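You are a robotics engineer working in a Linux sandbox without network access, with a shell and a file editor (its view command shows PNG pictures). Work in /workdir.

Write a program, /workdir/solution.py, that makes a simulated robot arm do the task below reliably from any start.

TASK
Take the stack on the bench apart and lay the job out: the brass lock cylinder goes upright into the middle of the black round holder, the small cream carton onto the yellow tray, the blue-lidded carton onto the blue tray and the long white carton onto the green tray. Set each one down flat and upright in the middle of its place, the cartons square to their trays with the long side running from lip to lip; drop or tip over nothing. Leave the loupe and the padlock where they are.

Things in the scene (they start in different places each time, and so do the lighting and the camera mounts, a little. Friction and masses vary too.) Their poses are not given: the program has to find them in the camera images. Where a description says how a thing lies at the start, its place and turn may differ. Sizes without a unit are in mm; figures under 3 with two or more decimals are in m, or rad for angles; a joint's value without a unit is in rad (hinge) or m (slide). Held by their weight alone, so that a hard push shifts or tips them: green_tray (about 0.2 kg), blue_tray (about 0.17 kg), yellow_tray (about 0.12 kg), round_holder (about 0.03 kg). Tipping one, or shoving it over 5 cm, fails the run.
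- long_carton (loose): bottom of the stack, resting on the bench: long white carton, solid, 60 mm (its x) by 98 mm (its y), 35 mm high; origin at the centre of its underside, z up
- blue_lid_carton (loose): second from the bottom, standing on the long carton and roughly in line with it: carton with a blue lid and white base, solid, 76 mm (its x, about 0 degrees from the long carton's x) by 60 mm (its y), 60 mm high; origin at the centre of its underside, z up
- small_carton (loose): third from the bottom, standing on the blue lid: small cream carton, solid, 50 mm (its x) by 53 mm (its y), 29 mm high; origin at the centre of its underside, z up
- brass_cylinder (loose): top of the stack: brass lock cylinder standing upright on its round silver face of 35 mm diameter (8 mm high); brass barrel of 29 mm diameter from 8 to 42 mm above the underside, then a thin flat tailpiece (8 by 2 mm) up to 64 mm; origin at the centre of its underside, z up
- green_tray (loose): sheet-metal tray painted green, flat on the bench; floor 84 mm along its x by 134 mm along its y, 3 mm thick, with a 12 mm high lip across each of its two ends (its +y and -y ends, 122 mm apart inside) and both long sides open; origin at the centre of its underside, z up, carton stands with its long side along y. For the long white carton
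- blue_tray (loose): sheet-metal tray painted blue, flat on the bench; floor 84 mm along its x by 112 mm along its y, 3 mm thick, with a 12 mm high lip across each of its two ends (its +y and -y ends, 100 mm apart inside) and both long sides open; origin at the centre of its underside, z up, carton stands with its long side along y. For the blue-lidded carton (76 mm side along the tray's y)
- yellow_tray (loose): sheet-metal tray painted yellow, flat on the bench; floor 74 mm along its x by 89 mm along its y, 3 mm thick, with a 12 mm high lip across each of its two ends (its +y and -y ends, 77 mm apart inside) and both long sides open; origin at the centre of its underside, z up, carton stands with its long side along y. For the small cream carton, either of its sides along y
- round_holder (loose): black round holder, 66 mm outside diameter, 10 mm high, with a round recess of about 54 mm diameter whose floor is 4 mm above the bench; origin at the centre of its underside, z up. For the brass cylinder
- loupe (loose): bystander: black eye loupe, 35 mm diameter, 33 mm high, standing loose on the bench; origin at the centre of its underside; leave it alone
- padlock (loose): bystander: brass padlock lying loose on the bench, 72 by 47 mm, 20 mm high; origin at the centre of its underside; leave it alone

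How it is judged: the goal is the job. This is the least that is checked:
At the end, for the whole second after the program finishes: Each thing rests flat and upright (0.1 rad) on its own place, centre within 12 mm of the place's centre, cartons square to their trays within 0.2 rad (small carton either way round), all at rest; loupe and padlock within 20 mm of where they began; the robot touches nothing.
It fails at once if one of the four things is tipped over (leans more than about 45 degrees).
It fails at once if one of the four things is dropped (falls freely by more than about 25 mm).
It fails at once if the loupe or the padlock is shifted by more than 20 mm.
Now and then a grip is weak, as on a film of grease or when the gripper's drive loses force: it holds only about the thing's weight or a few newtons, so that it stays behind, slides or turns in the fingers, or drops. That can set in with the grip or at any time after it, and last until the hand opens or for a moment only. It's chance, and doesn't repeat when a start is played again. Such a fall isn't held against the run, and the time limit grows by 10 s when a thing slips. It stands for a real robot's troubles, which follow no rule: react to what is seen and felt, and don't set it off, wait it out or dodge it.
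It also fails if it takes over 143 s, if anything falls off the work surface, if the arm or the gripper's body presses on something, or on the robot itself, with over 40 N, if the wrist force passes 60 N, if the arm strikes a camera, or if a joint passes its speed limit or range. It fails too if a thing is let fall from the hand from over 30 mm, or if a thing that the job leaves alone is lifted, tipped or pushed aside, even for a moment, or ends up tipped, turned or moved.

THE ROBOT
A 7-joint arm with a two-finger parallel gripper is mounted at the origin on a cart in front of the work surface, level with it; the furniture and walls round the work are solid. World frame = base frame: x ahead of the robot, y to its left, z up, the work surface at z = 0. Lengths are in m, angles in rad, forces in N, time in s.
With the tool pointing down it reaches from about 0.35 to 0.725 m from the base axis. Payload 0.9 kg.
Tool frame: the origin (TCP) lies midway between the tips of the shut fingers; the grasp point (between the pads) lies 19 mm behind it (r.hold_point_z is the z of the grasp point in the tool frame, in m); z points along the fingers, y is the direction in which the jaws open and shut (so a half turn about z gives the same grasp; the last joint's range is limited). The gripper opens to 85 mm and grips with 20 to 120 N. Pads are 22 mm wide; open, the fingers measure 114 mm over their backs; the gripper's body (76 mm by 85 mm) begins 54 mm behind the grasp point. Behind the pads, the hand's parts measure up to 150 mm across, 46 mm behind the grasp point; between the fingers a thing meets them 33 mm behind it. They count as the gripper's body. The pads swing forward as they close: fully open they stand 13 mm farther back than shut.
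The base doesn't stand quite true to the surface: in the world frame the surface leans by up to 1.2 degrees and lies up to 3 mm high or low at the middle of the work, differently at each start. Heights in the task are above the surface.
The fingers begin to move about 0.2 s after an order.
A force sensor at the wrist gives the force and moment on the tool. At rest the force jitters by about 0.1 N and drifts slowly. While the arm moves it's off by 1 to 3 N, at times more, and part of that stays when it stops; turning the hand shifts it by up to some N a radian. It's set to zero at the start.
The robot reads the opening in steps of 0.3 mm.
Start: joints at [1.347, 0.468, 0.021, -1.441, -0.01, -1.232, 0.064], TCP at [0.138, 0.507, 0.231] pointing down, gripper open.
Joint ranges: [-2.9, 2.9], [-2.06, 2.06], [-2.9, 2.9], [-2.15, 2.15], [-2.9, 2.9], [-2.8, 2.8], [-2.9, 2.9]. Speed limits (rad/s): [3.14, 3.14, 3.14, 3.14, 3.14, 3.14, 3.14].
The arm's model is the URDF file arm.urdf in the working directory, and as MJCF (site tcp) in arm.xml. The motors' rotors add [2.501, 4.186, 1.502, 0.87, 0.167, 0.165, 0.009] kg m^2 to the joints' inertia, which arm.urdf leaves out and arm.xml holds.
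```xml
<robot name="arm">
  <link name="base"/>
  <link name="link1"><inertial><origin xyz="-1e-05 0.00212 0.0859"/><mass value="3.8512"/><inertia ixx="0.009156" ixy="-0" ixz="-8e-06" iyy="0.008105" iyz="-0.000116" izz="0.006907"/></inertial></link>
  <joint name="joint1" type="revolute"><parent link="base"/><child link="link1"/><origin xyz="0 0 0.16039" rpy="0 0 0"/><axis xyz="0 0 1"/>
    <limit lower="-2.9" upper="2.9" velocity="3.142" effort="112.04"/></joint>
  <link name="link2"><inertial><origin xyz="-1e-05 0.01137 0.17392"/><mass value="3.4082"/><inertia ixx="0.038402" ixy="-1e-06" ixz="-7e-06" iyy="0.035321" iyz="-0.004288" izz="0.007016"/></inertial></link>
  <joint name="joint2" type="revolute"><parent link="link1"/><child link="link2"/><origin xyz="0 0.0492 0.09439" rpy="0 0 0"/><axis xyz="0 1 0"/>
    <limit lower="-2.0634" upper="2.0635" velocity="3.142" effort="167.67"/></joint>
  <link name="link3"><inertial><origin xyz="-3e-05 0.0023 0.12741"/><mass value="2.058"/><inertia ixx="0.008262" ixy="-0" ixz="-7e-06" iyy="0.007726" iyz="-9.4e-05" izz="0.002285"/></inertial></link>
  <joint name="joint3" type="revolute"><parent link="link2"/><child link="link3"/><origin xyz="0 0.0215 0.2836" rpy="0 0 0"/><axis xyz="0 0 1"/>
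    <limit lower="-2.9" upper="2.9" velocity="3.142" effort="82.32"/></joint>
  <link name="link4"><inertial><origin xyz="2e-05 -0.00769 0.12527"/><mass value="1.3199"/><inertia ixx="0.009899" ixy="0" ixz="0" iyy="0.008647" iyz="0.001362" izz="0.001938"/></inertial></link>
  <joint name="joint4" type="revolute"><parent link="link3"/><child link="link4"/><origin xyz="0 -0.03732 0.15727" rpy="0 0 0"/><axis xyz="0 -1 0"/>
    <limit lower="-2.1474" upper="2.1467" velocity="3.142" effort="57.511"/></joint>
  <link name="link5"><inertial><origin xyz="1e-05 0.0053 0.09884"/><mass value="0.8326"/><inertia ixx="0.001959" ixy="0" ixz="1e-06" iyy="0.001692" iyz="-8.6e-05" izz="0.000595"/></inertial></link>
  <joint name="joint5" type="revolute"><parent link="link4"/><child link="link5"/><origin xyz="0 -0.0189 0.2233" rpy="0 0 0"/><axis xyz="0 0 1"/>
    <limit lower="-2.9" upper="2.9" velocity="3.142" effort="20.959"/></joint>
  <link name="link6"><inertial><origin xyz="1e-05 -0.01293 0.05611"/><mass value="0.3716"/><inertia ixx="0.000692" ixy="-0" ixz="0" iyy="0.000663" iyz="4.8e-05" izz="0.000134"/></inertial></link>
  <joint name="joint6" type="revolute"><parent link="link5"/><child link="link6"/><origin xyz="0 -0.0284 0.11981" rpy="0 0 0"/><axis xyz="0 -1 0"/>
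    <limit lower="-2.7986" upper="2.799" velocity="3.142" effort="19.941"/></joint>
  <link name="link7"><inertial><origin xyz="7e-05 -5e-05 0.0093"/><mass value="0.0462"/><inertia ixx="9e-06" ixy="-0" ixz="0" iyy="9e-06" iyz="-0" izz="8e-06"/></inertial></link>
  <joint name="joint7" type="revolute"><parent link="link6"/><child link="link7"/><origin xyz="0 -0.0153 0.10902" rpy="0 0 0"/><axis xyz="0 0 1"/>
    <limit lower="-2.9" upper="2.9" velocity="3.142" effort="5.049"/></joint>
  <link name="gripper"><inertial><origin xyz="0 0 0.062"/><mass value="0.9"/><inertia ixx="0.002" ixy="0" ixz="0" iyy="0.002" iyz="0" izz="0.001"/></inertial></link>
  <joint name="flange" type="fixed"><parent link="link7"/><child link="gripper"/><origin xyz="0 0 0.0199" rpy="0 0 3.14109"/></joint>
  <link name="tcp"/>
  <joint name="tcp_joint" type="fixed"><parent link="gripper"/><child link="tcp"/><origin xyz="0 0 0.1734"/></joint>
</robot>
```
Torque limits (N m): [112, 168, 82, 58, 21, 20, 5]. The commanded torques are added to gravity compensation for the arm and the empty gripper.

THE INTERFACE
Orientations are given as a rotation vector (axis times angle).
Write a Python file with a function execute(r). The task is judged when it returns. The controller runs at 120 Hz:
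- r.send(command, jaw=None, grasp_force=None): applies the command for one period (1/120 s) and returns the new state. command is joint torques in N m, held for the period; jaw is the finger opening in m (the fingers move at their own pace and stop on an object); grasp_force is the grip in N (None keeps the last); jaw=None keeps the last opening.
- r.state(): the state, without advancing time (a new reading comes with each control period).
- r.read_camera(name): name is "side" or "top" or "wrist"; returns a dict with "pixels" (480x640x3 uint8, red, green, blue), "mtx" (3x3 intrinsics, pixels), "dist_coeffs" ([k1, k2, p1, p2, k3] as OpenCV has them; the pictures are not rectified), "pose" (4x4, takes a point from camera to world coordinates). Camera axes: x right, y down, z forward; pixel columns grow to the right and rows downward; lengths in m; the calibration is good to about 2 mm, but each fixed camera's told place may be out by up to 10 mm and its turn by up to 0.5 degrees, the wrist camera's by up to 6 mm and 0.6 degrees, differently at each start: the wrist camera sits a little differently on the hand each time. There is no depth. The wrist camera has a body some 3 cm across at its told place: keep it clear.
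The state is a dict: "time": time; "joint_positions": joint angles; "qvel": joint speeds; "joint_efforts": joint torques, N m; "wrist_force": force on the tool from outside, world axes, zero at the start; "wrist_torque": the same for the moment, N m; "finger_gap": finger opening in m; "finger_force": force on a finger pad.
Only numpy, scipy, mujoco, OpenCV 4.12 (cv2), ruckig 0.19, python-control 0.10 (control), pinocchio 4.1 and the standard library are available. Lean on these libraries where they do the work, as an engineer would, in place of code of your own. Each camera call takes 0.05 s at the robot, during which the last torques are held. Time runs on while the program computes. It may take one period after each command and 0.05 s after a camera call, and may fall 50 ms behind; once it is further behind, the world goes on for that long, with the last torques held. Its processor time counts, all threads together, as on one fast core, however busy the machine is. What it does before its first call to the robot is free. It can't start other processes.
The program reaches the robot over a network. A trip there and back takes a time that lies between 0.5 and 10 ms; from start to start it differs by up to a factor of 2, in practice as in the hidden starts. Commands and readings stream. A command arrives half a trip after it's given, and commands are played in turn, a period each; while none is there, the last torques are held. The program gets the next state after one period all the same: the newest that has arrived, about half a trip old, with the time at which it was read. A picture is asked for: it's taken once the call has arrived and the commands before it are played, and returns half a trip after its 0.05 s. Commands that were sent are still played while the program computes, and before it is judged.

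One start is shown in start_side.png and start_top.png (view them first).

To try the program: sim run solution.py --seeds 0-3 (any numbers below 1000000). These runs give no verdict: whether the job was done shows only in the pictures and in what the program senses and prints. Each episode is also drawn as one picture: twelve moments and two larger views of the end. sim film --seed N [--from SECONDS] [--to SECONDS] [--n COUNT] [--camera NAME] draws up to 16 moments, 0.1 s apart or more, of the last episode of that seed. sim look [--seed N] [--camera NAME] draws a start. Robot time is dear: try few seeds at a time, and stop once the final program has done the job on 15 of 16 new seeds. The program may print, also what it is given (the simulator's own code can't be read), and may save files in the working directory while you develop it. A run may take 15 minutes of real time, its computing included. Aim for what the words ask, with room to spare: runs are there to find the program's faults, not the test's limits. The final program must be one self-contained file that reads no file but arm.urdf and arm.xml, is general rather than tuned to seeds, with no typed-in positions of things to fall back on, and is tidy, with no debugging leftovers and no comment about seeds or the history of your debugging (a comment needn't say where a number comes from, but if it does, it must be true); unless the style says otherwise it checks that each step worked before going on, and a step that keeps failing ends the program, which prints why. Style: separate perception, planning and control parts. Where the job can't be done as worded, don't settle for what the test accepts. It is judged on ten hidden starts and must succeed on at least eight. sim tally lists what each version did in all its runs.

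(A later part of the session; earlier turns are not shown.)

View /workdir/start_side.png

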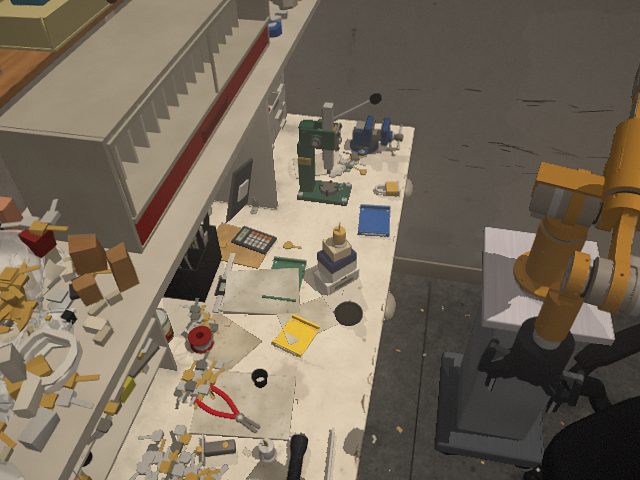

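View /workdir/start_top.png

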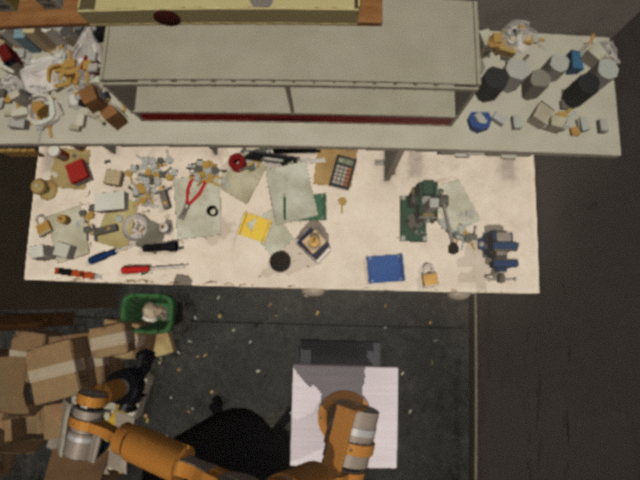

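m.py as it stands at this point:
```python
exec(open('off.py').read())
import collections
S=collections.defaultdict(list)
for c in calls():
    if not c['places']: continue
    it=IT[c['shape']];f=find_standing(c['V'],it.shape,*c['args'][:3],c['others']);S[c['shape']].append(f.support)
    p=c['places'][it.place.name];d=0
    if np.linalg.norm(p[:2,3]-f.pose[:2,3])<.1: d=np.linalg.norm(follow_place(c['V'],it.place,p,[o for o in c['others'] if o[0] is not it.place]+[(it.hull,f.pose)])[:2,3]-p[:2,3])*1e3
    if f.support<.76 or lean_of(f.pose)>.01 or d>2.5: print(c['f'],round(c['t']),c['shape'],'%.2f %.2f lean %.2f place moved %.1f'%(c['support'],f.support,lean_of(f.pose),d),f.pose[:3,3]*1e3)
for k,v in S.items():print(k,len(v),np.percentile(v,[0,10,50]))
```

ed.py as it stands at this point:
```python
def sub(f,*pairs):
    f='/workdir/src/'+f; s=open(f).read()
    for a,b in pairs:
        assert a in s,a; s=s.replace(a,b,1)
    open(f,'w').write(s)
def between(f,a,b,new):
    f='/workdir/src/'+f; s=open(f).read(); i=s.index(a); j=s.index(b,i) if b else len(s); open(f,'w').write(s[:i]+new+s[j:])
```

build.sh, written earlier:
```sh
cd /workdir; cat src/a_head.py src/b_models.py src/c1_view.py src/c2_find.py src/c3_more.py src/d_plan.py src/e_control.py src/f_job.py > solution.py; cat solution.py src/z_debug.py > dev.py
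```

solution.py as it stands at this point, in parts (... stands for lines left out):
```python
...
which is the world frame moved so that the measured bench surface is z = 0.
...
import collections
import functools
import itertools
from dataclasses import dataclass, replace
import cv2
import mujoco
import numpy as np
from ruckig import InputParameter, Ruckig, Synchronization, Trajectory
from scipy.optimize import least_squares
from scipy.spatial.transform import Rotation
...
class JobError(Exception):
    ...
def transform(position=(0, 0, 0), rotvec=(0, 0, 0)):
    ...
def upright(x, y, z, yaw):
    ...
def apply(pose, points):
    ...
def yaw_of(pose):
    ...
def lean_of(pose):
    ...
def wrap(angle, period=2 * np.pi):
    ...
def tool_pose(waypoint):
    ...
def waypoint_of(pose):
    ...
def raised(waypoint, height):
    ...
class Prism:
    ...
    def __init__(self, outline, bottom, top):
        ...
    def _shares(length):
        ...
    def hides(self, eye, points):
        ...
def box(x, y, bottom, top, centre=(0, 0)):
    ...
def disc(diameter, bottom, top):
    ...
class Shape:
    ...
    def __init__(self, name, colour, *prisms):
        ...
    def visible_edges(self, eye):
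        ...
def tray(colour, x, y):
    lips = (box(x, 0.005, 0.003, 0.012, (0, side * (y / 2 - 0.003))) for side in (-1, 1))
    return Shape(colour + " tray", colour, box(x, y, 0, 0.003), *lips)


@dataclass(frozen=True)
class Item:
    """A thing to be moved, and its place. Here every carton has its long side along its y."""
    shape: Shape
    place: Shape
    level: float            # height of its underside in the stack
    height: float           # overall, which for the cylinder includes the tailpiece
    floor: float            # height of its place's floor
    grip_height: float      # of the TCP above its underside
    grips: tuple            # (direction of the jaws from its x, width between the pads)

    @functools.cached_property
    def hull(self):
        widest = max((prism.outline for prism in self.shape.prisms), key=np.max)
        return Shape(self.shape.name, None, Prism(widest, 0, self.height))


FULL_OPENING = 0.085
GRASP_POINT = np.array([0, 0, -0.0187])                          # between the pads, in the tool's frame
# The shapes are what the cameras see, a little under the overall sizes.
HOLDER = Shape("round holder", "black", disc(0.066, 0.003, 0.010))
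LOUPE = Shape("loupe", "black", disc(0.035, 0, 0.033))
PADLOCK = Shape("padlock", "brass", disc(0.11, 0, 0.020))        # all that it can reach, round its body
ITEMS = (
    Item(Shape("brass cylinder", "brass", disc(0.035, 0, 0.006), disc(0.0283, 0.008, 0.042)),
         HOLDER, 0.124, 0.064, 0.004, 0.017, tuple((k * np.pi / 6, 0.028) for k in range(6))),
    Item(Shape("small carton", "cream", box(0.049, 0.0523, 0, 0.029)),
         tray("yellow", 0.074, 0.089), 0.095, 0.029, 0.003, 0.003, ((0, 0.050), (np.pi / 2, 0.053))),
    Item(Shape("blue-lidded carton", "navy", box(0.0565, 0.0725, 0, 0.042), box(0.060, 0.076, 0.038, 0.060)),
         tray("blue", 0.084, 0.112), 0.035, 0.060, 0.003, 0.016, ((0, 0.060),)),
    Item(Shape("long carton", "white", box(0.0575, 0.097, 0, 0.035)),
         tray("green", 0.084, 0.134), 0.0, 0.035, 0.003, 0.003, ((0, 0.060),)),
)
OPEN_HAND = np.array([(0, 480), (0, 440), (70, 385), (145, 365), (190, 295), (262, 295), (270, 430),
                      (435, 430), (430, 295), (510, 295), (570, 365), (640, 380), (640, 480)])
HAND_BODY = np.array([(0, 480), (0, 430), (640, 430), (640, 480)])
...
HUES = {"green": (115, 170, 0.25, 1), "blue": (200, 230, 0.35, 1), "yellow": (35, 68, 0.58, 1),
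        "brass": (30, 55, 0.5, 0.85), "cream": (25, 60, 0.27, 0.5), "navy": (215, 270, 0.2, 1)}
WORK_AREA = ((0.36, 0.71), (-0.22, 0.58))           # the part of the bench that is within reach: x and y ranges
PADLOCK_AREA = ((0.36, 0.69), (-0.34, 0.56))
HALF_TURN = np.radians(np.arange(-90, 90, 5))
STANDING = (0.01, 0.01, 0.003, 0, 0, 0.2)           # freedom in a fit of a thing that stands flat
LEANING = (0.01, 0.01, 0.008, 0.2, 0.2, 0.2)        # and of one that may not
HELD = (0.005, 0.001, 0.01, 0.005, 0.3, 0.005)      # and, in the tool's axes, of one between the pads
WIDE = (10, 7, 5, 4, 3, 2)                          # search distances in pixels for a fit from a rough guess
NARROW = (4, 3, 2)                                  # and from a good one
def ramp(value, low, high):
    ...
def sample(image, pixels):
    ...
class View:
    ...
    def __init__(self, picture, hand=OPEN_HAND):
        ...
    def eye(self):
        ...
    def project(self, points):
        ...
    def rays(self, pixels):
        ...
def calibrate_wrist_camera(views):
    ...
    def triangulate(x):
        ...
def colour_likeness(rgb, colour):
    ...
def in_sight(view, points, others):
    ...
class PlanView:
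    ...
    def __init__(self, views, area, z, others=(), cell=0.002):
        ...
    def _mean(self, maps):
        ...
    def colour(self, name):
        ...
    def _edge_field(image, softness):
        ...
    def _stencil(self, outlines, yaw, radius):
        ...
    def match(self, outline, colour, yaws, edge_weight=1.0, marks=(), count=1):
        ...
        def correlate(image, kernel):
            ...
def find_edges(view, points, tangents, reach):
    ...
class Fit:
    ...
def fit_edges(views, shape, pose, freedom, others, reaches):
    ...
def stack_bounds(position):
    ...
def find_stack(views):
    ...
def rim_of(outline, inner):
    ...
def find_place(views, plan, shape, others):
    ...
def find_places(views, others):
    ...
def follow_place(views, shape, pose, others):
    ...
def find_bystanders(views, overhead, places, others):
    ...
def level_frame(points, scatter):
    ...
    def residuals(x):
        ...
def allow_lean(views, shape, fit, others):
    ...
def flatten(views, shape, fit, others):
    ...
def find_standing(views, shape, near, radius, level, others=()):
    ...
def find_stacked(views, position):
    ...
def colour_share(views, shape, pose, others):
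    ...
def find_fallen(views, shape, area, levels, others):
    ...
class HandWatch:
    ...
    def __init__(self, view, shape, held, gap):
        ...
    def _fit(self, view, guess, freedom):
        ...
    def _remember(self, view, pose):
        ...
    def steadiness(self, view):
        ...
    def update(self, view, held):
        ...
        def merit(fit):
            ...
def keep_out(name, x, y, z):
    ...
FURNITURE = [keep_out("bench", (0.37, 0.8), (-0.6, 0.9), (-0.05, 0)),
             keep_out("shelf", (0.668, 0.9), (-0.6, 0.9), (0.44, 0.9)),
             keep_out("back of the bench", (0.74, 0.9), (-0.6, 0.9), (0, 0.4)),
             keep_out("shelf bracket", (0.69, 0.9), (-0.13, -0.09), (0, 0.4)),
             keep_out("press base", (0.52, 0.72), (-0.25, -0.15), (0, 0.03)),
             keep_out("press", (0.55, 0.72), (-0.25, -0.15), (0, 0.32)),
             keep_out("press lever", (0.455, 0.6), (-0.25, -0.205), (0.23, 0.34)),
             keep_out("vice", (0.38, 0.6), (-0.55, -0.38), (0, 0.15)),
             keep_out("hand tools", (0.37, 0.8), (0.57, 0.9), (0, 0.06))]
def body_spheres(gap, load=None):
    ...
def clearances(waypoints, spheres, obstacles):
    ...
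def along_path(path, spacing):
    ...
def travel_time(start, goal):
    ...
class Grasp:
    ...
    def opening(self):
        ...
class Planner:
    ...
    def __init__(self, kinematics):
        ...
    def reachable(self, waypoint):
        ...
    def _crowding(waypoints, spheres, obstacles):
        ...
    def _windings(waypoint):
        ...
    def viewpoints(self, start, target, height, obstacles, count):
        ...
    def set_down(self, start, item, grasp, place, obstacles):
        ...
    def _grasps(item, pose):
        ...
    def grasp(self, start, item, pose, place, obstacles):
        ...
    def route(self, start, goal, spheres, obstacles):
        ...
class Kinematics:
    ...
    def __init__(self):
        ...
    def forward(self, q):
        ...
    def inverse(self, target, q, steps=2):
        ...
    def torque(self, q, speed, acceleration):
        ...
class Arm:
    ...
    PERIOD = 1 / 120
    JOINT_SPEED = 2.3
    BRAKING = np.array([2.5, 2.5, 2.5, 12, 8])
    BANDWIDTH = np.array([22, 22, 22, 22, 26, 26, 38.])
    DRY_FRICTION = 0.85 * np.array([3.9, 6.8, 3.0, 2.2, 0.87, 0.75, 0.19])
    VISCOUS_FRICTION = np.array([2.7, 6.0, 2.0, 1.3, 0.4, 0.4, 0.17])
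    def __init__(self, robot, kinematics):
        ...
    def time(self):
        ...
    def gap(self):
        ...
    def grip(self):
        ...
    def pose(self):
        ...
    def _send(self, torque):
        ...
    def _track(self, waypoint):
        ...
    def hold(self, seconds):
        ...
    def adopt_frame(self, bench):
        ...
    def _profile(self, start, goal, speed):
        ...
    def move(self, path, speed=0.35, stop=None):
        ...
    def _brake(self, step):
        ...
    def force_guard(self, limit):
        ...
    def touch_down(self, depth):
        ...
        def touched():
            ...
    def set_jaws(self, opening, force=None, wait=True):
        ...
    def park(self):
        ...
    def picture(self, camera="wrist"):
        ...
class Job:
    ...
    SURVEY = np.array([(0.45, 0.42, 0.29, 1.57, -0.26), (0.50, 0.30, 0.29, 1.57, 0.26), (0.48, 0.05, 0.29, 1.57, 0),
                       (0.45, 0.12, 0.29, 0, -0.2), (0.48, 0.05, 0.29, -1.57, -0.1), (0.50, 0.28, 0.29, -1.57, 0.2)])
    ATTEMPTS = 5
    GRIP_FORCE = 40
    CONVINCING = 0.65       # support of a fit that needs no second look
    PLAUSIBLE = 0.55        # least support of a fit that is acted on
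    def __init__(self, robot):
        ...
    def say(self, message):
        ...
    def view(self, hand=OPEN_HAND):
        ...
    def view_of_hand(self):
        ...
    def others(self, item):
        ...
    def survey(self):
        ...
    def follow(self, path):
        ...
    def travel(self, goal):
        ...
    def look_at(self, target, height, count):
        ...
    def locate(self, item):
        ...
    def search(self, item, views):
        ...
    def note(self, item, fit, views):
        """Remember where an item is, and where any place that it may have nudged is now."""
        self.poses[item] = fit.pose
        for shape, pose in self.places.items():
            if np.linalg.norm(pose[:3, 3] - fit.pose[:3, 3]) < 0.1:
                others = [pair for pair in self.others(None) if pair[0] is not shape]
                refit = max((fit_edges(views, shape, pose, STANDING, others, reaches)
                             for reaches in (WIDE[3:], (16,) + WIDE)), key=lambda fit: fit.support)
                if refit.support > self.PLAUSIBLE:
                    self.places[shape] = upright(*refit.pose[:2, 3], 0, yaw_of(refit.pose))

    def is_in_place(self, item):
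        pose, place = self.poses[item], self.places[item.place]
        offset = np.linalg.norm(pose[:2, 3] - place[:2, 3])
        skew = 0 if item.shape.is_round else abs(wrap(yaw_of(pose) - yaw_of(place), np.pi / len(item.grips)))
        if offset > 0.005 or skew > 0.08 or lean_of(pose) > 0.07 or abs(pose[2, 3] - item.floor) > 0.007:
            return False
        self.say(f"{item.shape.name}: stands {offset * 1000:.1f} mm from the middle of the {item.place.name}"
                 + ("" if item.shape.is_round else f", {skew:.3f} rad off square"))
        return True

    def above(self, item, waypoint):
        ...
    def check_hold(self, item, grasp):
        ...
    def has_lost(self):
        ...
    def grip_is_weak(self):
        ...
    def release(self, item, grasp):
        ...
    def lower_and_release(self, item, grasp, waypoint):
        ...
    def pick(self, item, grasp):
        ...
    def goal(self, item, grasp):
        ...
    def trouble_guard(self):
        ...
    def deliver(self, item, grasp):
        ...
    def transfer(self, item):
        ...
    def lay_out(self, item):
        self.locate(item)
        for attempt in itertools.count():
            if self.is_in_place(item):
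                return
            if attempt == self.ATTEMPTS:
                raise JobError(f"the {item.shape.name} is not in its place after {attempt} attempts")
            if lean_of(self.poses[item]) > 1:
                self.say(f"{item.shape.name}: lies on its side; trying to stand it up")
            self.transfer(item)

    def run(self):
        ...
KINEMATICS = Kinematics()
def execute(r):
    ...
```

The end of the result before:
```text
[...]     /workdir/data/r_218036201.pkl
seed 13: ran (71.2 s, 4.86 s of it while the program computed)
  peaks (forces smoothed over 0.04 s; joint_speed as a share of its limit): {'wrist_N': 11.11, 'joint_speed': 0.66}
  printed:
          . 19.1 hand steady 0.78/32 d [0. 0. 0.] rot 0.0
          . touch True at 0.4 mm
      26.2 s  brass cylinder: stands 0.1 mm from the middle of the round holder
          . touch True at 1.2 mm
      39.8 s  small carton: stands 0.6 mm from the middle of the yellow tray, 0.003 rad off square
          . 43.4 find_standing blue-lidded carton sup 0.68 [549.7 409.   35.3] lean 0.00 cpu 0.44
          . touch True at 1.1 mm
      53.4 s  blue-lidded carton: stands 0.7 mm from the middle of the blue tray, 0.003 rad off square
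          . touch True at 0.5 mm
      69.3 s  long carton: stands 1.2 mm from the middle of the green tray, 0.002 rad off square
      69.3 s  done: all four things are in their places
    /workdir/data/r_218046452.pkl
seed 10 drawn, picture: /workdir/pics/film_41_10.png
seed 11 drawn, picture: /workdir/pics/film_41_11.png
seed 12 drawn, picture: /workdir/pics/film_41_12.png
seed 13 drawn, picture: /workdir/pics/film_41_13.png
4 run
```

```bash
cd /workdir; cat > m.py <<'E'
exec(open('off.py').read())
C=[c for c in calls() if c['places'] and c['support']>.66]
for n,it in IT.items(): print(n,np.percentile([colour_share(c['V'],it.shape,c['pose'],c['others']) for c in C if c['shape']==n],[0,10,50]))
B=[c for c in C if c['shape'].startswith('blue')]
for lx,ly,ins,h in [(.06,.076,.0035,.038),(.0595,.0755,.003,.038),(.059,.075,.0025,.038),(.06,.075,.003,.038),(.06,.076,.0045,.038),(.06,.076,.0025,.038),(.06,.076,.0035,.04),(.06,.076,.0035,.036)]:
    sh=Shape('','',box(lx-ins,ly-ins,0,h+.004),box(lx,ly,h,.06))
    print(lx,ly,ins,h,np.percentile([fit_edges(c['V'],sh,c['pose'],STANDING,c['others'],NARROW).support for c in B],[0,10,50]))
ims=[];sh=IT[B[0]['shape']].shape
for c in sorted(B,key=lambda c:c['support'])[:4]:
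  for v in c['V']:
    p,t=sh.visible_edges(apply(np.linalg.inv(c['pose']),v.eye));p=apply(c['pose'],p);t=t@c['pose'][:3,:3].T;s=in_sight(v,p,c['others']);_,m,f=find_edges(v,p[s],t[s],2)
    im=cv2.resize(v.pixels[...,::-1],None,fx=2.5,fy=2.5)
    for u,ok in zip(v.project(p[s]),f&(abs(m)<1.3)):cv2.circle(im,tuple(((u+.5)*2.5).astype(int).tolist()),2,(0,255,0) if ok else (0,0,255),-1)
    ims.append(cv2.getRectSubPix(im,(480,480),tuple((v.project(apply(c['pose'],sh.centre))*2.5).round().tolist())))
cv2.imwrite('v.png',grid(ims,4))
seen=set()
for fn,V,F in surveys():
    st=find_stack(V+F);k=tuple((st*50).round())
    if k in seen: continue
    seen.add(k);o=stack_bounds(st);plan=PlanView(V,WORK_AREA,.008,o)
    hi=PlanView(V+F,np.add.outer(st,(-.02,.021)),.158,cell=.004)
    fs=[find_place(V,plan,i.place,o) for i in ITEMS]
    print(fn[5:16],'brass %.2f'%cv2.GaussianBlur(hi.colour('brass'),None,1.5).max(),np.array([f.support for f in fs]),np.array([np.percentile(PlanView(V,np.add.outer(f.pose[:2,3],(-.035,.035)),.008,o).colour(i.place.colour),92) for f,i in zip(fs,ITEMS)]))
E
OMP_NUM_THREADS=1 python m.py
```

View /workdir/v.png

```text
brass cylinder [0.934 0.979 1.   ]
small carton [1. 1. 1.]
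blue-lidded carton [0.693 0.802 1.   ]
long carton [0.832 0.934 1.   ]
0.06 0.076 0.0035 0.038 [0.67  0.71  0.789]
0.0595 0.0755 0.003 0.038 [0.75  0.789 0.87 ]
0.059 0.075 0.0025 0.038 [0.758 0.837 0.9  ]
0.06 0.075 0.003 0.038 [0.77  0.799 0.885]
0.06 0.076 0.0045 0.038 [0.612 0.706 0.778]
0.06 0.076 0.0025 0.038 [0.664 0.725 0.773]
0.06 0.076 0.0035 0.04 [0.691 0.728 0.808]
0.06 0.076 0.0035 0.036 [0.588 0.677 0.75 ]
r_215134633 brass 0.87 [0.912 0.895 0.889 0.882] [0.93 0.93 0.93 0.93]
r_215134805 brass 0.87 [0.841 0.855 0.807 0.933] [0.773 0.93  0.93  0.909]
r_216150749 brass 0.90 [1.    0.784 0.83  0.912] [0.87  0.93  0.93  0.952]
r_216167192 brass 0.81 [0.954 0.809 0.791 0.761] [0.93  0.943 0.93  0.93 ]
r_216203226 brass 0.82 [0.845 0.924 0.887 0.879] [0.909 0.943 0.93  0.943]
r_216793489 brass 0.90 [0.905 0.859 0.918 0.896] [0.93 0.93 0.93 0.93]
r_216794462 brass 0.88 [0.917 0.867 0.851 0.954] [0.943 0.93  0.909 0.93 ]
r_216933828 brass 0.87 [0.922 0.894 0.81  0.917] [0.93  0.93  0.909 0.93 ]
r_217004044 brass 0.91 [0.922 0.847 0.826 0.91 ] [0.93  0.943 0.909 0.93 ]
r_217115415 brass 0.84 [0.955 0.934 0.86  0.789] [0.93  0.909 0.952 0.93 ]
r_217207223 brass 0.77 [0.829 0.87  0.912 0.89 ] [0.707 0.943 0.93  0.93 ]
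r_217604711 brass 0.73 [0.908 0.799 0.76  0.885] [0.943 0.952 0.93  0.93 ]
r_218036201 brass 0.90 [0.83  0.899 0.869 0.767] [0.909 0.93  0.93  0.93 ]
r_218046452 brass 0.82 [0.951 0.805 0.845 0.884] [0.93  0.93  0.943 0.93 ]
```

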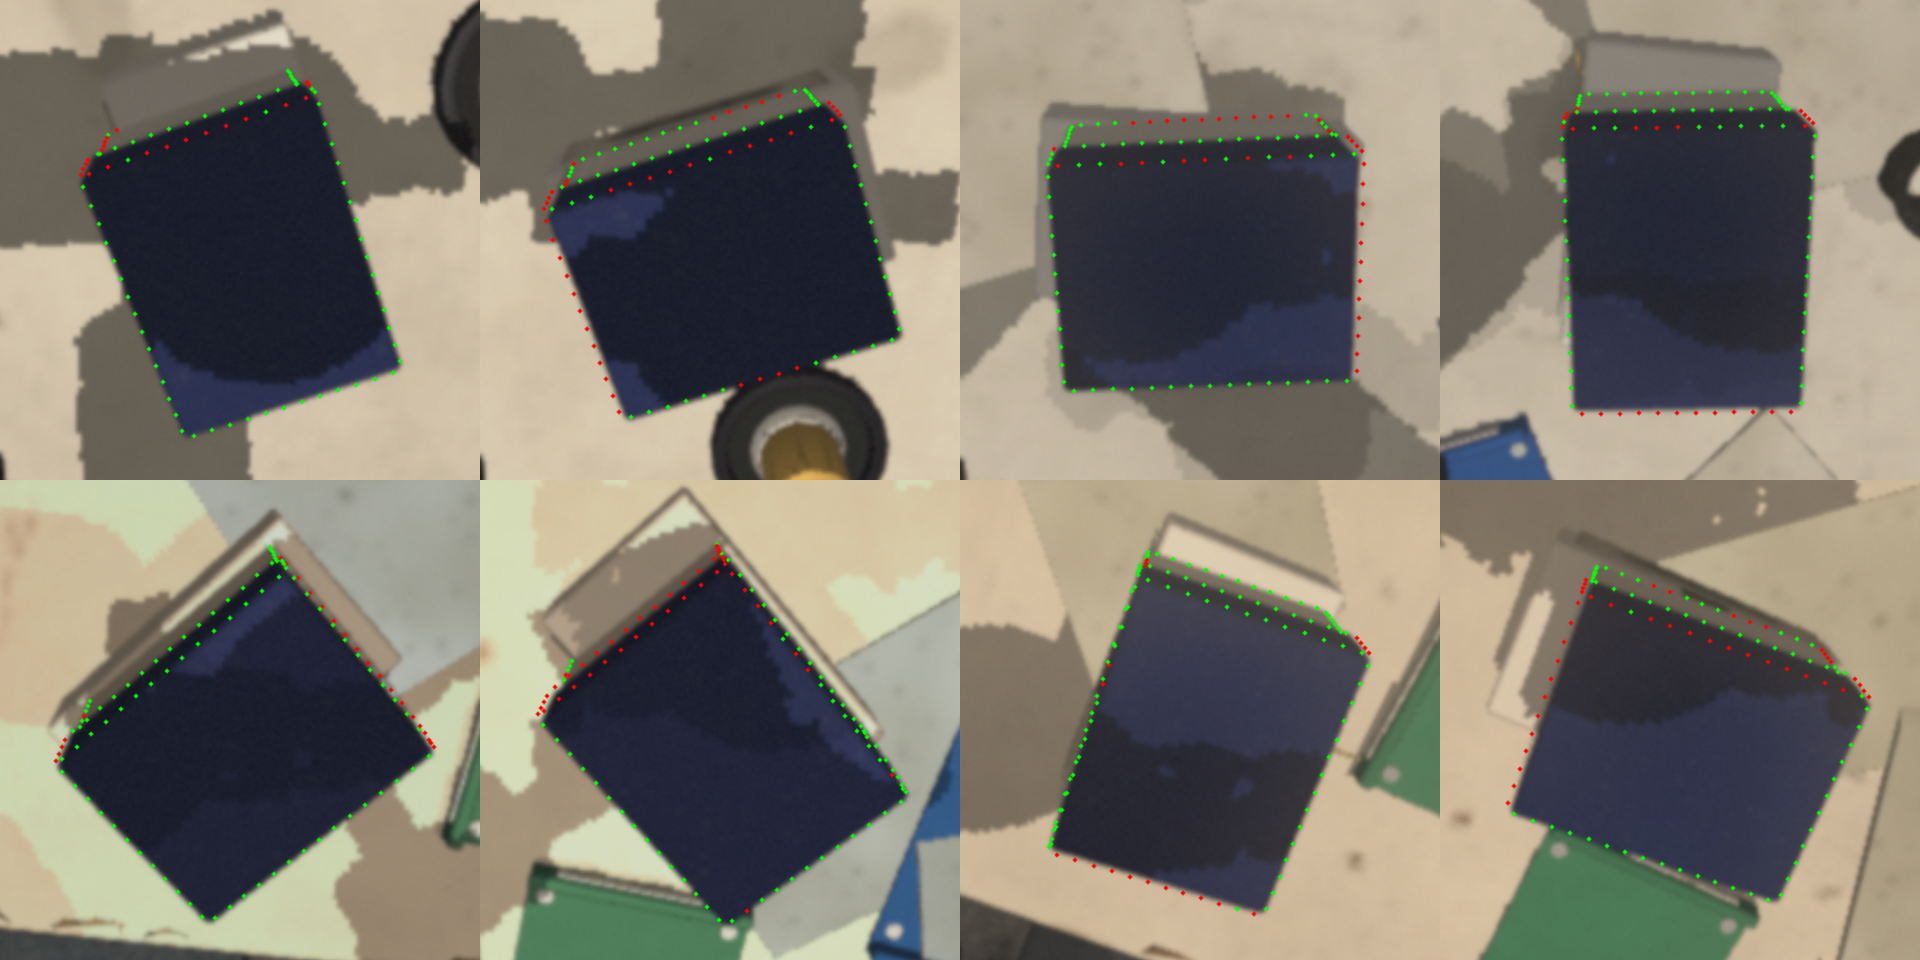

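```bash
cd /workdir; python - <<'E'
from ed import *
sub('b_models.py',('box(0.060, 0.076, 0.038, 0.060)','box(0.059, 0.075, 0.039, 0.060)'))
between('f_job.py','                refit = max(','    def is_in_place','''                self.places[shape] = follow_place(views, shape, pose, others)

''')
sub('f_job.py',('''trying to stand it up")
''','''trying to stand it up")
            elif attempt:
                self.say(f"{item.shape.name}: not in its place yet; taking it again")
'''))
E
sh build.sh; awk 'length>120{print FILENAME": "FNR}' solution.py; wc -l solution.py; python -m pyflakes solution.py; sed -n '/^# -* the job/,$p' solution.py; grep -n '#' solution.py | head -60
```

```text
1268 solution.py
# ---------------------------------------------------------------- the job

class Job:
    """Surveys the bench, then moves the items one by one, checking each step and trying again after a slip."""

    SURVEY = np.array([(0.45, 0.42, 0.29, 1.57, -0.26), (0.50, 0.30, 0.29, 1.57, 0.26), (0.48, 0.05, 0.29, 1.57, 0),
                       (0.45, 0.12, 0.29, 0, -0.2), (0.48, 0.05, 0.29, -1.57, -0.1), (0.50, 0.28, 0.29, -1.57, 0.2)])
    ATTEMPTS = 5
    GRIP_FORCE = 40
    CONVINCING = 0.65       # support of a fit that needs no second look
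    PLAUSIBLE = 0.55        # least support of a fit that is acted on

    def __init__(self, robot):
        self.arm = Arm(robot, KINEMATICS)
        self.planner = Planner(KINEMATICS)
        self.mounting = np.eye(4)
        self.watch = None
        self.to_do = list(ITEMS)
        self.places = {}
        self.bystanders = []
        self.poses = {}     # where each item is thought to be

    def say(self, message):
        print(f"{self.arm.time:6.1f} s  {message}")

    def view(self, hand=OPEN_HAND):
        view = View(self.arm.picture(), hand)
        view.pose = np.linalg.inv(self.arm.bench) @ view.pose @ self.mounting
        return view

    def view_of_hand(self):
        view = self.view(HAND_BODY)
        view.pose = np.linalg.inv(self.arm.pose()) @ view.pose
        return view

    def others(self, item):
        """(shape, pose) pairs for all the loose things but one item."""
        items = [(other.hull, pose) for other, pose in self.poses.items() if other is not item]
        return items + list(self.places.items()) + self.bystanders

    def survey(self):
        """Calibrate the wrist camera, measure the bench surface and find what stands on it."""
        fixed, views = [View(self.arm.picture(name), None) for name in ("top", "side")], []
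        for waypoint in self.SURVEY:
            self.follow([waypoint])
            views.append(View(self.arm.picture()))
        self.mounting, points = calibrate_wrist_camera(views)
        # Most features lie on papers and trays, a few millimetres above the surface.
        rough = level_frame(points[np.abs(points[:, 2]) < 0.02] - (0, 0, 0.004), 0.002)
        for view in views:
            view.pose = view.pose @ self.mounting
        for view in views + fixed:
            view.pose = np.linalg.inv(rough) @ view.pose
        stack = find_stack(views + fixed)
        places = find_places(views, stack_bounds(stack))
        self.bystanders = find_bystanders(views, fixed[0], places, stack_bounds(stack))
        self.poses = find_stacked(views, stack)
        fine = level_frame(np.array([pose[:3, 3] for pose in places.values()]), 0.002)
        self.places = {shape: upright(*pose[:2, 3], 0, yaw_of(pose)) for shape, pose in places.items()}
        self.planner.bench = rough @ fine
        self.arm.adopt_frame(self.planner.bench)

    def follow(self, path):
        if not self.arm.move(path, stop=self.arm.force_guard(22)):
            raise JobError("the hand has met something on its way")

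    def travel(self, goal):
        self.arm.park()
        self.follow(self.planner.route(self.arm.waypoint, goal, body_spheres(FULL_OPENING), self.others(None)))

    def look_at(self, target, height, count):
        self.arm.set_jaws(FULL_OPENING, wait=False)
        self.arm.park()
        views = []
        for waypoint in self.planner.viewpoints(self.arm.waypoint, target, height, self.others(None), count):
            self.travel(waypoint)
            views.append(self.view())
        return views

    def locate(self, item):
        """Look closely at where an item is thought to be; search more widely if it is not there."""
        expected = self.poses[item][:3, 3]
        views = self.look_at(expected + (0, 0, item.shape.size[2]), 0.085, 2)
        fit = find_standing(views, item.shape, expected[:2], 0.03, expected[2], self.others(item))
        if fit.support > self.CONVINCING:
            self.note(item, fit, views)
        else:
            self.search(item, views)

    def search(self, item, views):
        """Find an item that may have fallen, first where it was last known and then all over the work area."""
        near, others = self.poses[item][:2, 3], self.others(item)
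        views = views + self.look_at(np.r_[near, 0.03], 0.17, 3)
        levels = [0.003, item.level] if item.level else [0.003]
        fit = find_fallen(views, item.shape, np.add.outer(near, (-0.16, 0.16)), levels, others)
        if fit.support < self.PLAUSIBLE:
            for waypoint in self.SURVEY[[5, 3, 2]]:
                self.travel(waypoint)
                views.append(self.view())
            fit = find_fallen(views, item.shape, WORK_AREA, levels[:1], others)
        if fit.support < self.PLAUSIBLE:
            raise JobError(f"the {item.shape.name} is not to be seen")
        self.note(item, fit, views)
        # It may have knocked a finished item on its way down.
        self.to_do += [other for other in ITEMS if other not in self.to_do
                       and np.linalg.norm(self.poses[other][:2, 3] - fit.pose[:2, 3]) < 0.11]

    def note(self, item, fit, views):
        """Remember where an item is, and where any place that it may have nudged is now."""
        self.poses[item] = fit.pose
        for shape, pose in self.places.items():
            if np.linalg.norm(pose[:3, 3] - fit.pose[:3, 3]) < 0.1:
                others = [pair for pair in self.others(None) if pair[0] is not shape]
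                self.places[shape] = follow_place(views, shape, pose, others)

    def is_in_place(self, item):
        pose, place = self.poses[item], self.places[item.place]
        offset = np.linalg.norm(pose[:2, 3] - place[:2, 3])
        skew = 0 if item.shape.is_round else abs(wrap(yaw_of(pose) - yaw_of(place), np.pi / len(item.grips)))
        if offset > 0.005 or skew > 0.08 or lean_of(pose) > 0.07 or abs(pose[2, 3] - item.floor) > 0.007:
            return False
        self.say(f"{item.shape.name}: stands {offset * 1000:.1f} mm from the middle of the {item.place.name}"
                 + ("" if item.shape.is_round else f", {skew:.3f} rad off square"))
        return True

    def above(self, item, waypoint):
        """The waypoint raised until the fingertips are clear of the item."""
        top = apply(self.poses[item], item.hull.points)[:, 2].max()
        return raised(waypoint, max(top + 0.015 - waypoint[2], 0))

    def check_hold(self, item, grasp):
        """Update the item's pose in the hand from a picture; returns how far it has, or may have, slipped."""
        held = self.watch.update(self.view_of_hand(), grasp.held)
        if held is None:
            grasp.doubt = 0.025
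            return grasp.doubt
        slip = np.linalg.norm(apply(held, item.shape.points) - apply(grasp.held, item.shape.points), axis=1).max()
        grasp.held, grasp.doubt = held, 0.0
        return slip

    def has_lost(self):
        return self.arm.grip < 0.3

    def grip_is_weak(self):
        return self.arm.grip < 0.6 * self.GRIP_FORCE

    def release(self, item, grasp):
        self.arm.set_jaws(grasp.opening)
        self.follow([self.above(item, self.arm.waypoint)])

    def lower_and_release(self, item, grasp, waypoint):
        """Lower the item to where it should touch at the waypoint, feel for that, let go and withdraw."""
        self.poses[item] = tool_pose(waypoint) @ grasp.held
        close = raised(waypoint, min(0.006 + grasp.doubt, self.arm.waypoint[2] - waypoint[2]))
        if self.arm.move([close], 0.05, self.arm.force_guard(7)):
            # A weak grip lets the pads slide without a touch being felt, so it goes no deeper than it must.
            beyond = 0.003 if self.grip_is_weak() else 0.007
            self.arm.touch_down(max(close[2] - waypoint[2], 0) + beyond)
        self.release(item, grasp)

    def pick(self, item, grasp):
        """Grip the item and lift it a little. If that fails it is left where it was, and False is returned."""
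        self.arm.set_jaws(grasp.opening, wait=False)
        self.travel(self.above(item, grasp.waypoint))
        if self.arm.move([grasp.waypoint], 0.08, self.arm.force_guard(8)):
            self.arm.set_jaws(grasp.width - 0.01, self.GRIP_FORCE)
        if abs(self.arm.gap - grasp.width) > 0.005:
            self.say(f"{item.shape.name}: the fingers did not close on it as planned")
            self.release(item, grasp)
            return False
        # Should the item fall, fingers free to shut fully would swing forward and press on it.
        self.arm.set_jaws(self.arm.gap - 0.004, self.GRIP_FORCE, wait=False)
        self.watch = HandWatch(self.view_of_hand(), item.shape, grasp.held, self.arm.gap)
        self.follow([raised(grasp.waypoint, 0.013)])
        if self.check_hold(item, grasp) > 0.006 or self.grip_is_weak():
            self.say(f"{item.shape.name}: the grip is not holding; putting it back")
            pose = self.poses[item]
            lift = (self.arm.pose() @ grasp.held)[2, 3] - pose[2, 3]
            self.lower_and_release(item, grasp, raised(self.arm.waypoint, -np.clip(lift, 0.005, 0.013)))
            self.poses[item] = pose
            return False
        return True

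    def goal(self, item, grasp):
        """The waypoint at which the item, as it lies in the hand now, will touch its place."""
        cost, goal = self.planner.set_down(self.arm.waypoint, item, grasp, self.places[item.place], self.others(item))
        if cost == np.inf:
            raise JobError(f"the {item.shape.name} cannot be set down as it lies in the hand")
        return goal

    def trouble_guard(self):
        """A stop condition for carrying: a bump, a lost item, or a grip force that has just collapsed."""
        bumped, grip = self.arm.force_guard(12), self.arm.grip
        return lambda: bumped() or self.has_lost() or self.arm.grip < 0.25 * grip

    def deliver(self, item, grasp):
        """Carry the item to its place and set it down, minding slips. Returns False if it falls from the hand."""
        goal = self.goal(item, grasp)
        for _ in range(self.ATTEMPTS):
            spheres = body_spheres(grasp.width, (item, transform((0, 0, grasp.doubt)) @ grasp.held))
            path = self.planner.route(self.arm.waypoint, raised(goal, 0.025 + grasp.doubt), spheres, self.others(item))
            self.arm.move(path, 0.3, self.trouble_guard())
            slip = self.check_hold(item, grasp)
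            if self.has_lost():
                return False
            if slip > 0:
                self.say(f"{item.shape.name}: has slipped about {slip * 1000:.0f} mm in the fingers")
                goal = self.goal(item, grasp)
            underside = apply(self.arm.pose() @ grasp.held, item.shape.points)[:, 2].min()
            if np.all(np.abs(goal - self.arm.waypoint) < (0.006, 0.006, 0.06, 0.05, 0.1)):
                self.lower_and_release(item, grasp, goal)
                return True
            if slip > 0.01 and underside - grasp.doubt < 0.02:
                # It has all but landed: better to take it afresh from here than to carry it by its edge.
                self.lower_and_release(item, grasp, raised(self.arm.waypoint, -underside))
                return True
            self.arm.move([raised(self.arm.waypoint, max(slip, 0.005))])
            self.arm.park()
        raise JobError(f"the {item.shape.name} cannot be brought steadily over its place")

    def transfer(self, item):
        """One attempt to move an item to its place, ending with a look at where it has got to."""
        grasp = self.planner.grasp(self.arm.waypoint, item, self.poses[item], self.places[item.place],
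                                   self.others(item))
        if self.pick(item, grasp) and not self.deliver(item, grasp):
            self.say(f"{item.shape.name}: has slipped out of the hand")
            self.poses[item] = upright(*self.arm.waypoint[:2], 0.02, 0)
            self.release(item, grasp)
            self.search(item, [])
        else:
            self.locate(item)

    def lay_out(self, item):
        self.locate(item)
        for attempt in itertools.count():
            if self.is_in_place(item):
                return
            if attempt == self.ATTEMPTS:
                raise JobError(f"the {item.shape.name} is not in its place after {attempt} attempts")
            if lean_of(self.poses[item]) > 1:
                self.say(f"{item.shape.name}: lies on its side; trying to stand it up")
            elif attempt:
                self.say(f"{item.shape.name}: not in its place yet; taking it again")
            self.transfer(item)

    def run(self):
        try:
            self.survey()
            while self.to_do:
                self.lay_out(self.to_do[0])
                self.to_do.pop(0)
            self.say("done: all four things are in their places")
        except JobError as error:
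            self.say(f"stopped: {error}")
        self.arm.park()


KINEMATICS = Kinematics()


def execute(r):
    Job(r).run()
68:# ---------------------------------------------------------------- models of the things
82:        # Each sample of an edge holds: point, tangent, and the normals of the two faces that meet there.
146:    level: float            # height of its underside in the stack
147:    height: float           # overall, which for the cylinder includes the tailpiece
148:    floor: float            # height of its place's floor
149:    grip_height: float      # of the TCP above its underside
150:    grips: tuple            # (direction of the jaws from its x, width between the pads)
159:GRASP_POINT = np.array([0, 0, -0.0187])                          # between the pads, in the tool's frame
160:# The shapes are what the cameras see, a little under the overall sizes.
163:PADLOCK = Shape("padlock", "brass", disc(0.11, 0, 0.020))        # all that it can reach, round its body
176:# ---------------------------------------------------------------- perception
178:# Outlines of the open hand and of its body alone in the wrist picture, with a margin for the camera's mounting.
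182:# Ranges of hue (degrees) and saturation.
185:WORK_AREA = ((0.36, 0.71), (-0.22, 0.58))           # the part of the bench that is within reach: x and y ranges
188:STANDING = (0.01, 0.01, 0.003, 0, 0, 0.2)           # freedom in a fit of a thing that stands flat
189:LEANING = (0.01, 0.01, 0.008, 0.2, 0.2, 0.2)        # and of one that may not
190:HELD = (0.005, 0.001, 0.01, 0.005, 0.3, 0.005)      # and, in the tool's axes, of one between the pads
191:WIDE = (10, 7, 5, 4, 3, 2)                          # search distances in pixels for a fit from a rough guess
192:NARROW = (4, 3, 2)                                  # and from a good one
388:    support: float          # share of the model's visible edges that the pictures bear out
389:    count: int = 0          # and the number of edge samples that this stands for
630:# ---------------------------------------------------------------- planning
636:# The fixed furniture round the work, as x, y and z ranges.
688:    direction: float        # of the jaws, from the thing's x
689:    held: np.ndarray        # the thing's pose in the tool's frame once the jaws are shut
690:    doubt: float = 0.0      # how much lower than that it may hang
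747:            yaws = yaw_of(place) - grasp.direction + np.array([0, np.pi])    # jaws on the tray's open sides
805:            if detour:                          # by the middle of the bench, away from the furniture
821:# ---------------------------------------------------------------- control
828:        self.model.opt.gravity[:] = 0          # the robot compensates gravity itself
873:        self.bench = np.eye(4)                 # the frame of the waypoints, in the world
950:            # Go slower wherever the path would drive a joint too fast.
974:        hanging = min(self.hold(0.15), 3)      # any more, and something is bearing it up already
1007:# ---------------------------------------------------------------- the job
1016:    CONVINCING = 0.65       # support of a fit that needs no second look
1017:    PLAUSIBLE = 0.55        # least support of a fit that is acted on
1027:        self.poses = {}     # where each item is thought to be
1054:        # Most features lie on papers and trays, a few millimetres above the surface.
1110:        # It may have knocked a finished item on its way down.
1162:            # A weak grip lets the pads slide without a touch being felt, so it goes no deeper than it must.
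1177:        # Should the item fall, fingers free to shut fully would swing forward and press on it.
1220:                # It has all but landed: better to take it afresh from here than to carry it by its edge.
```

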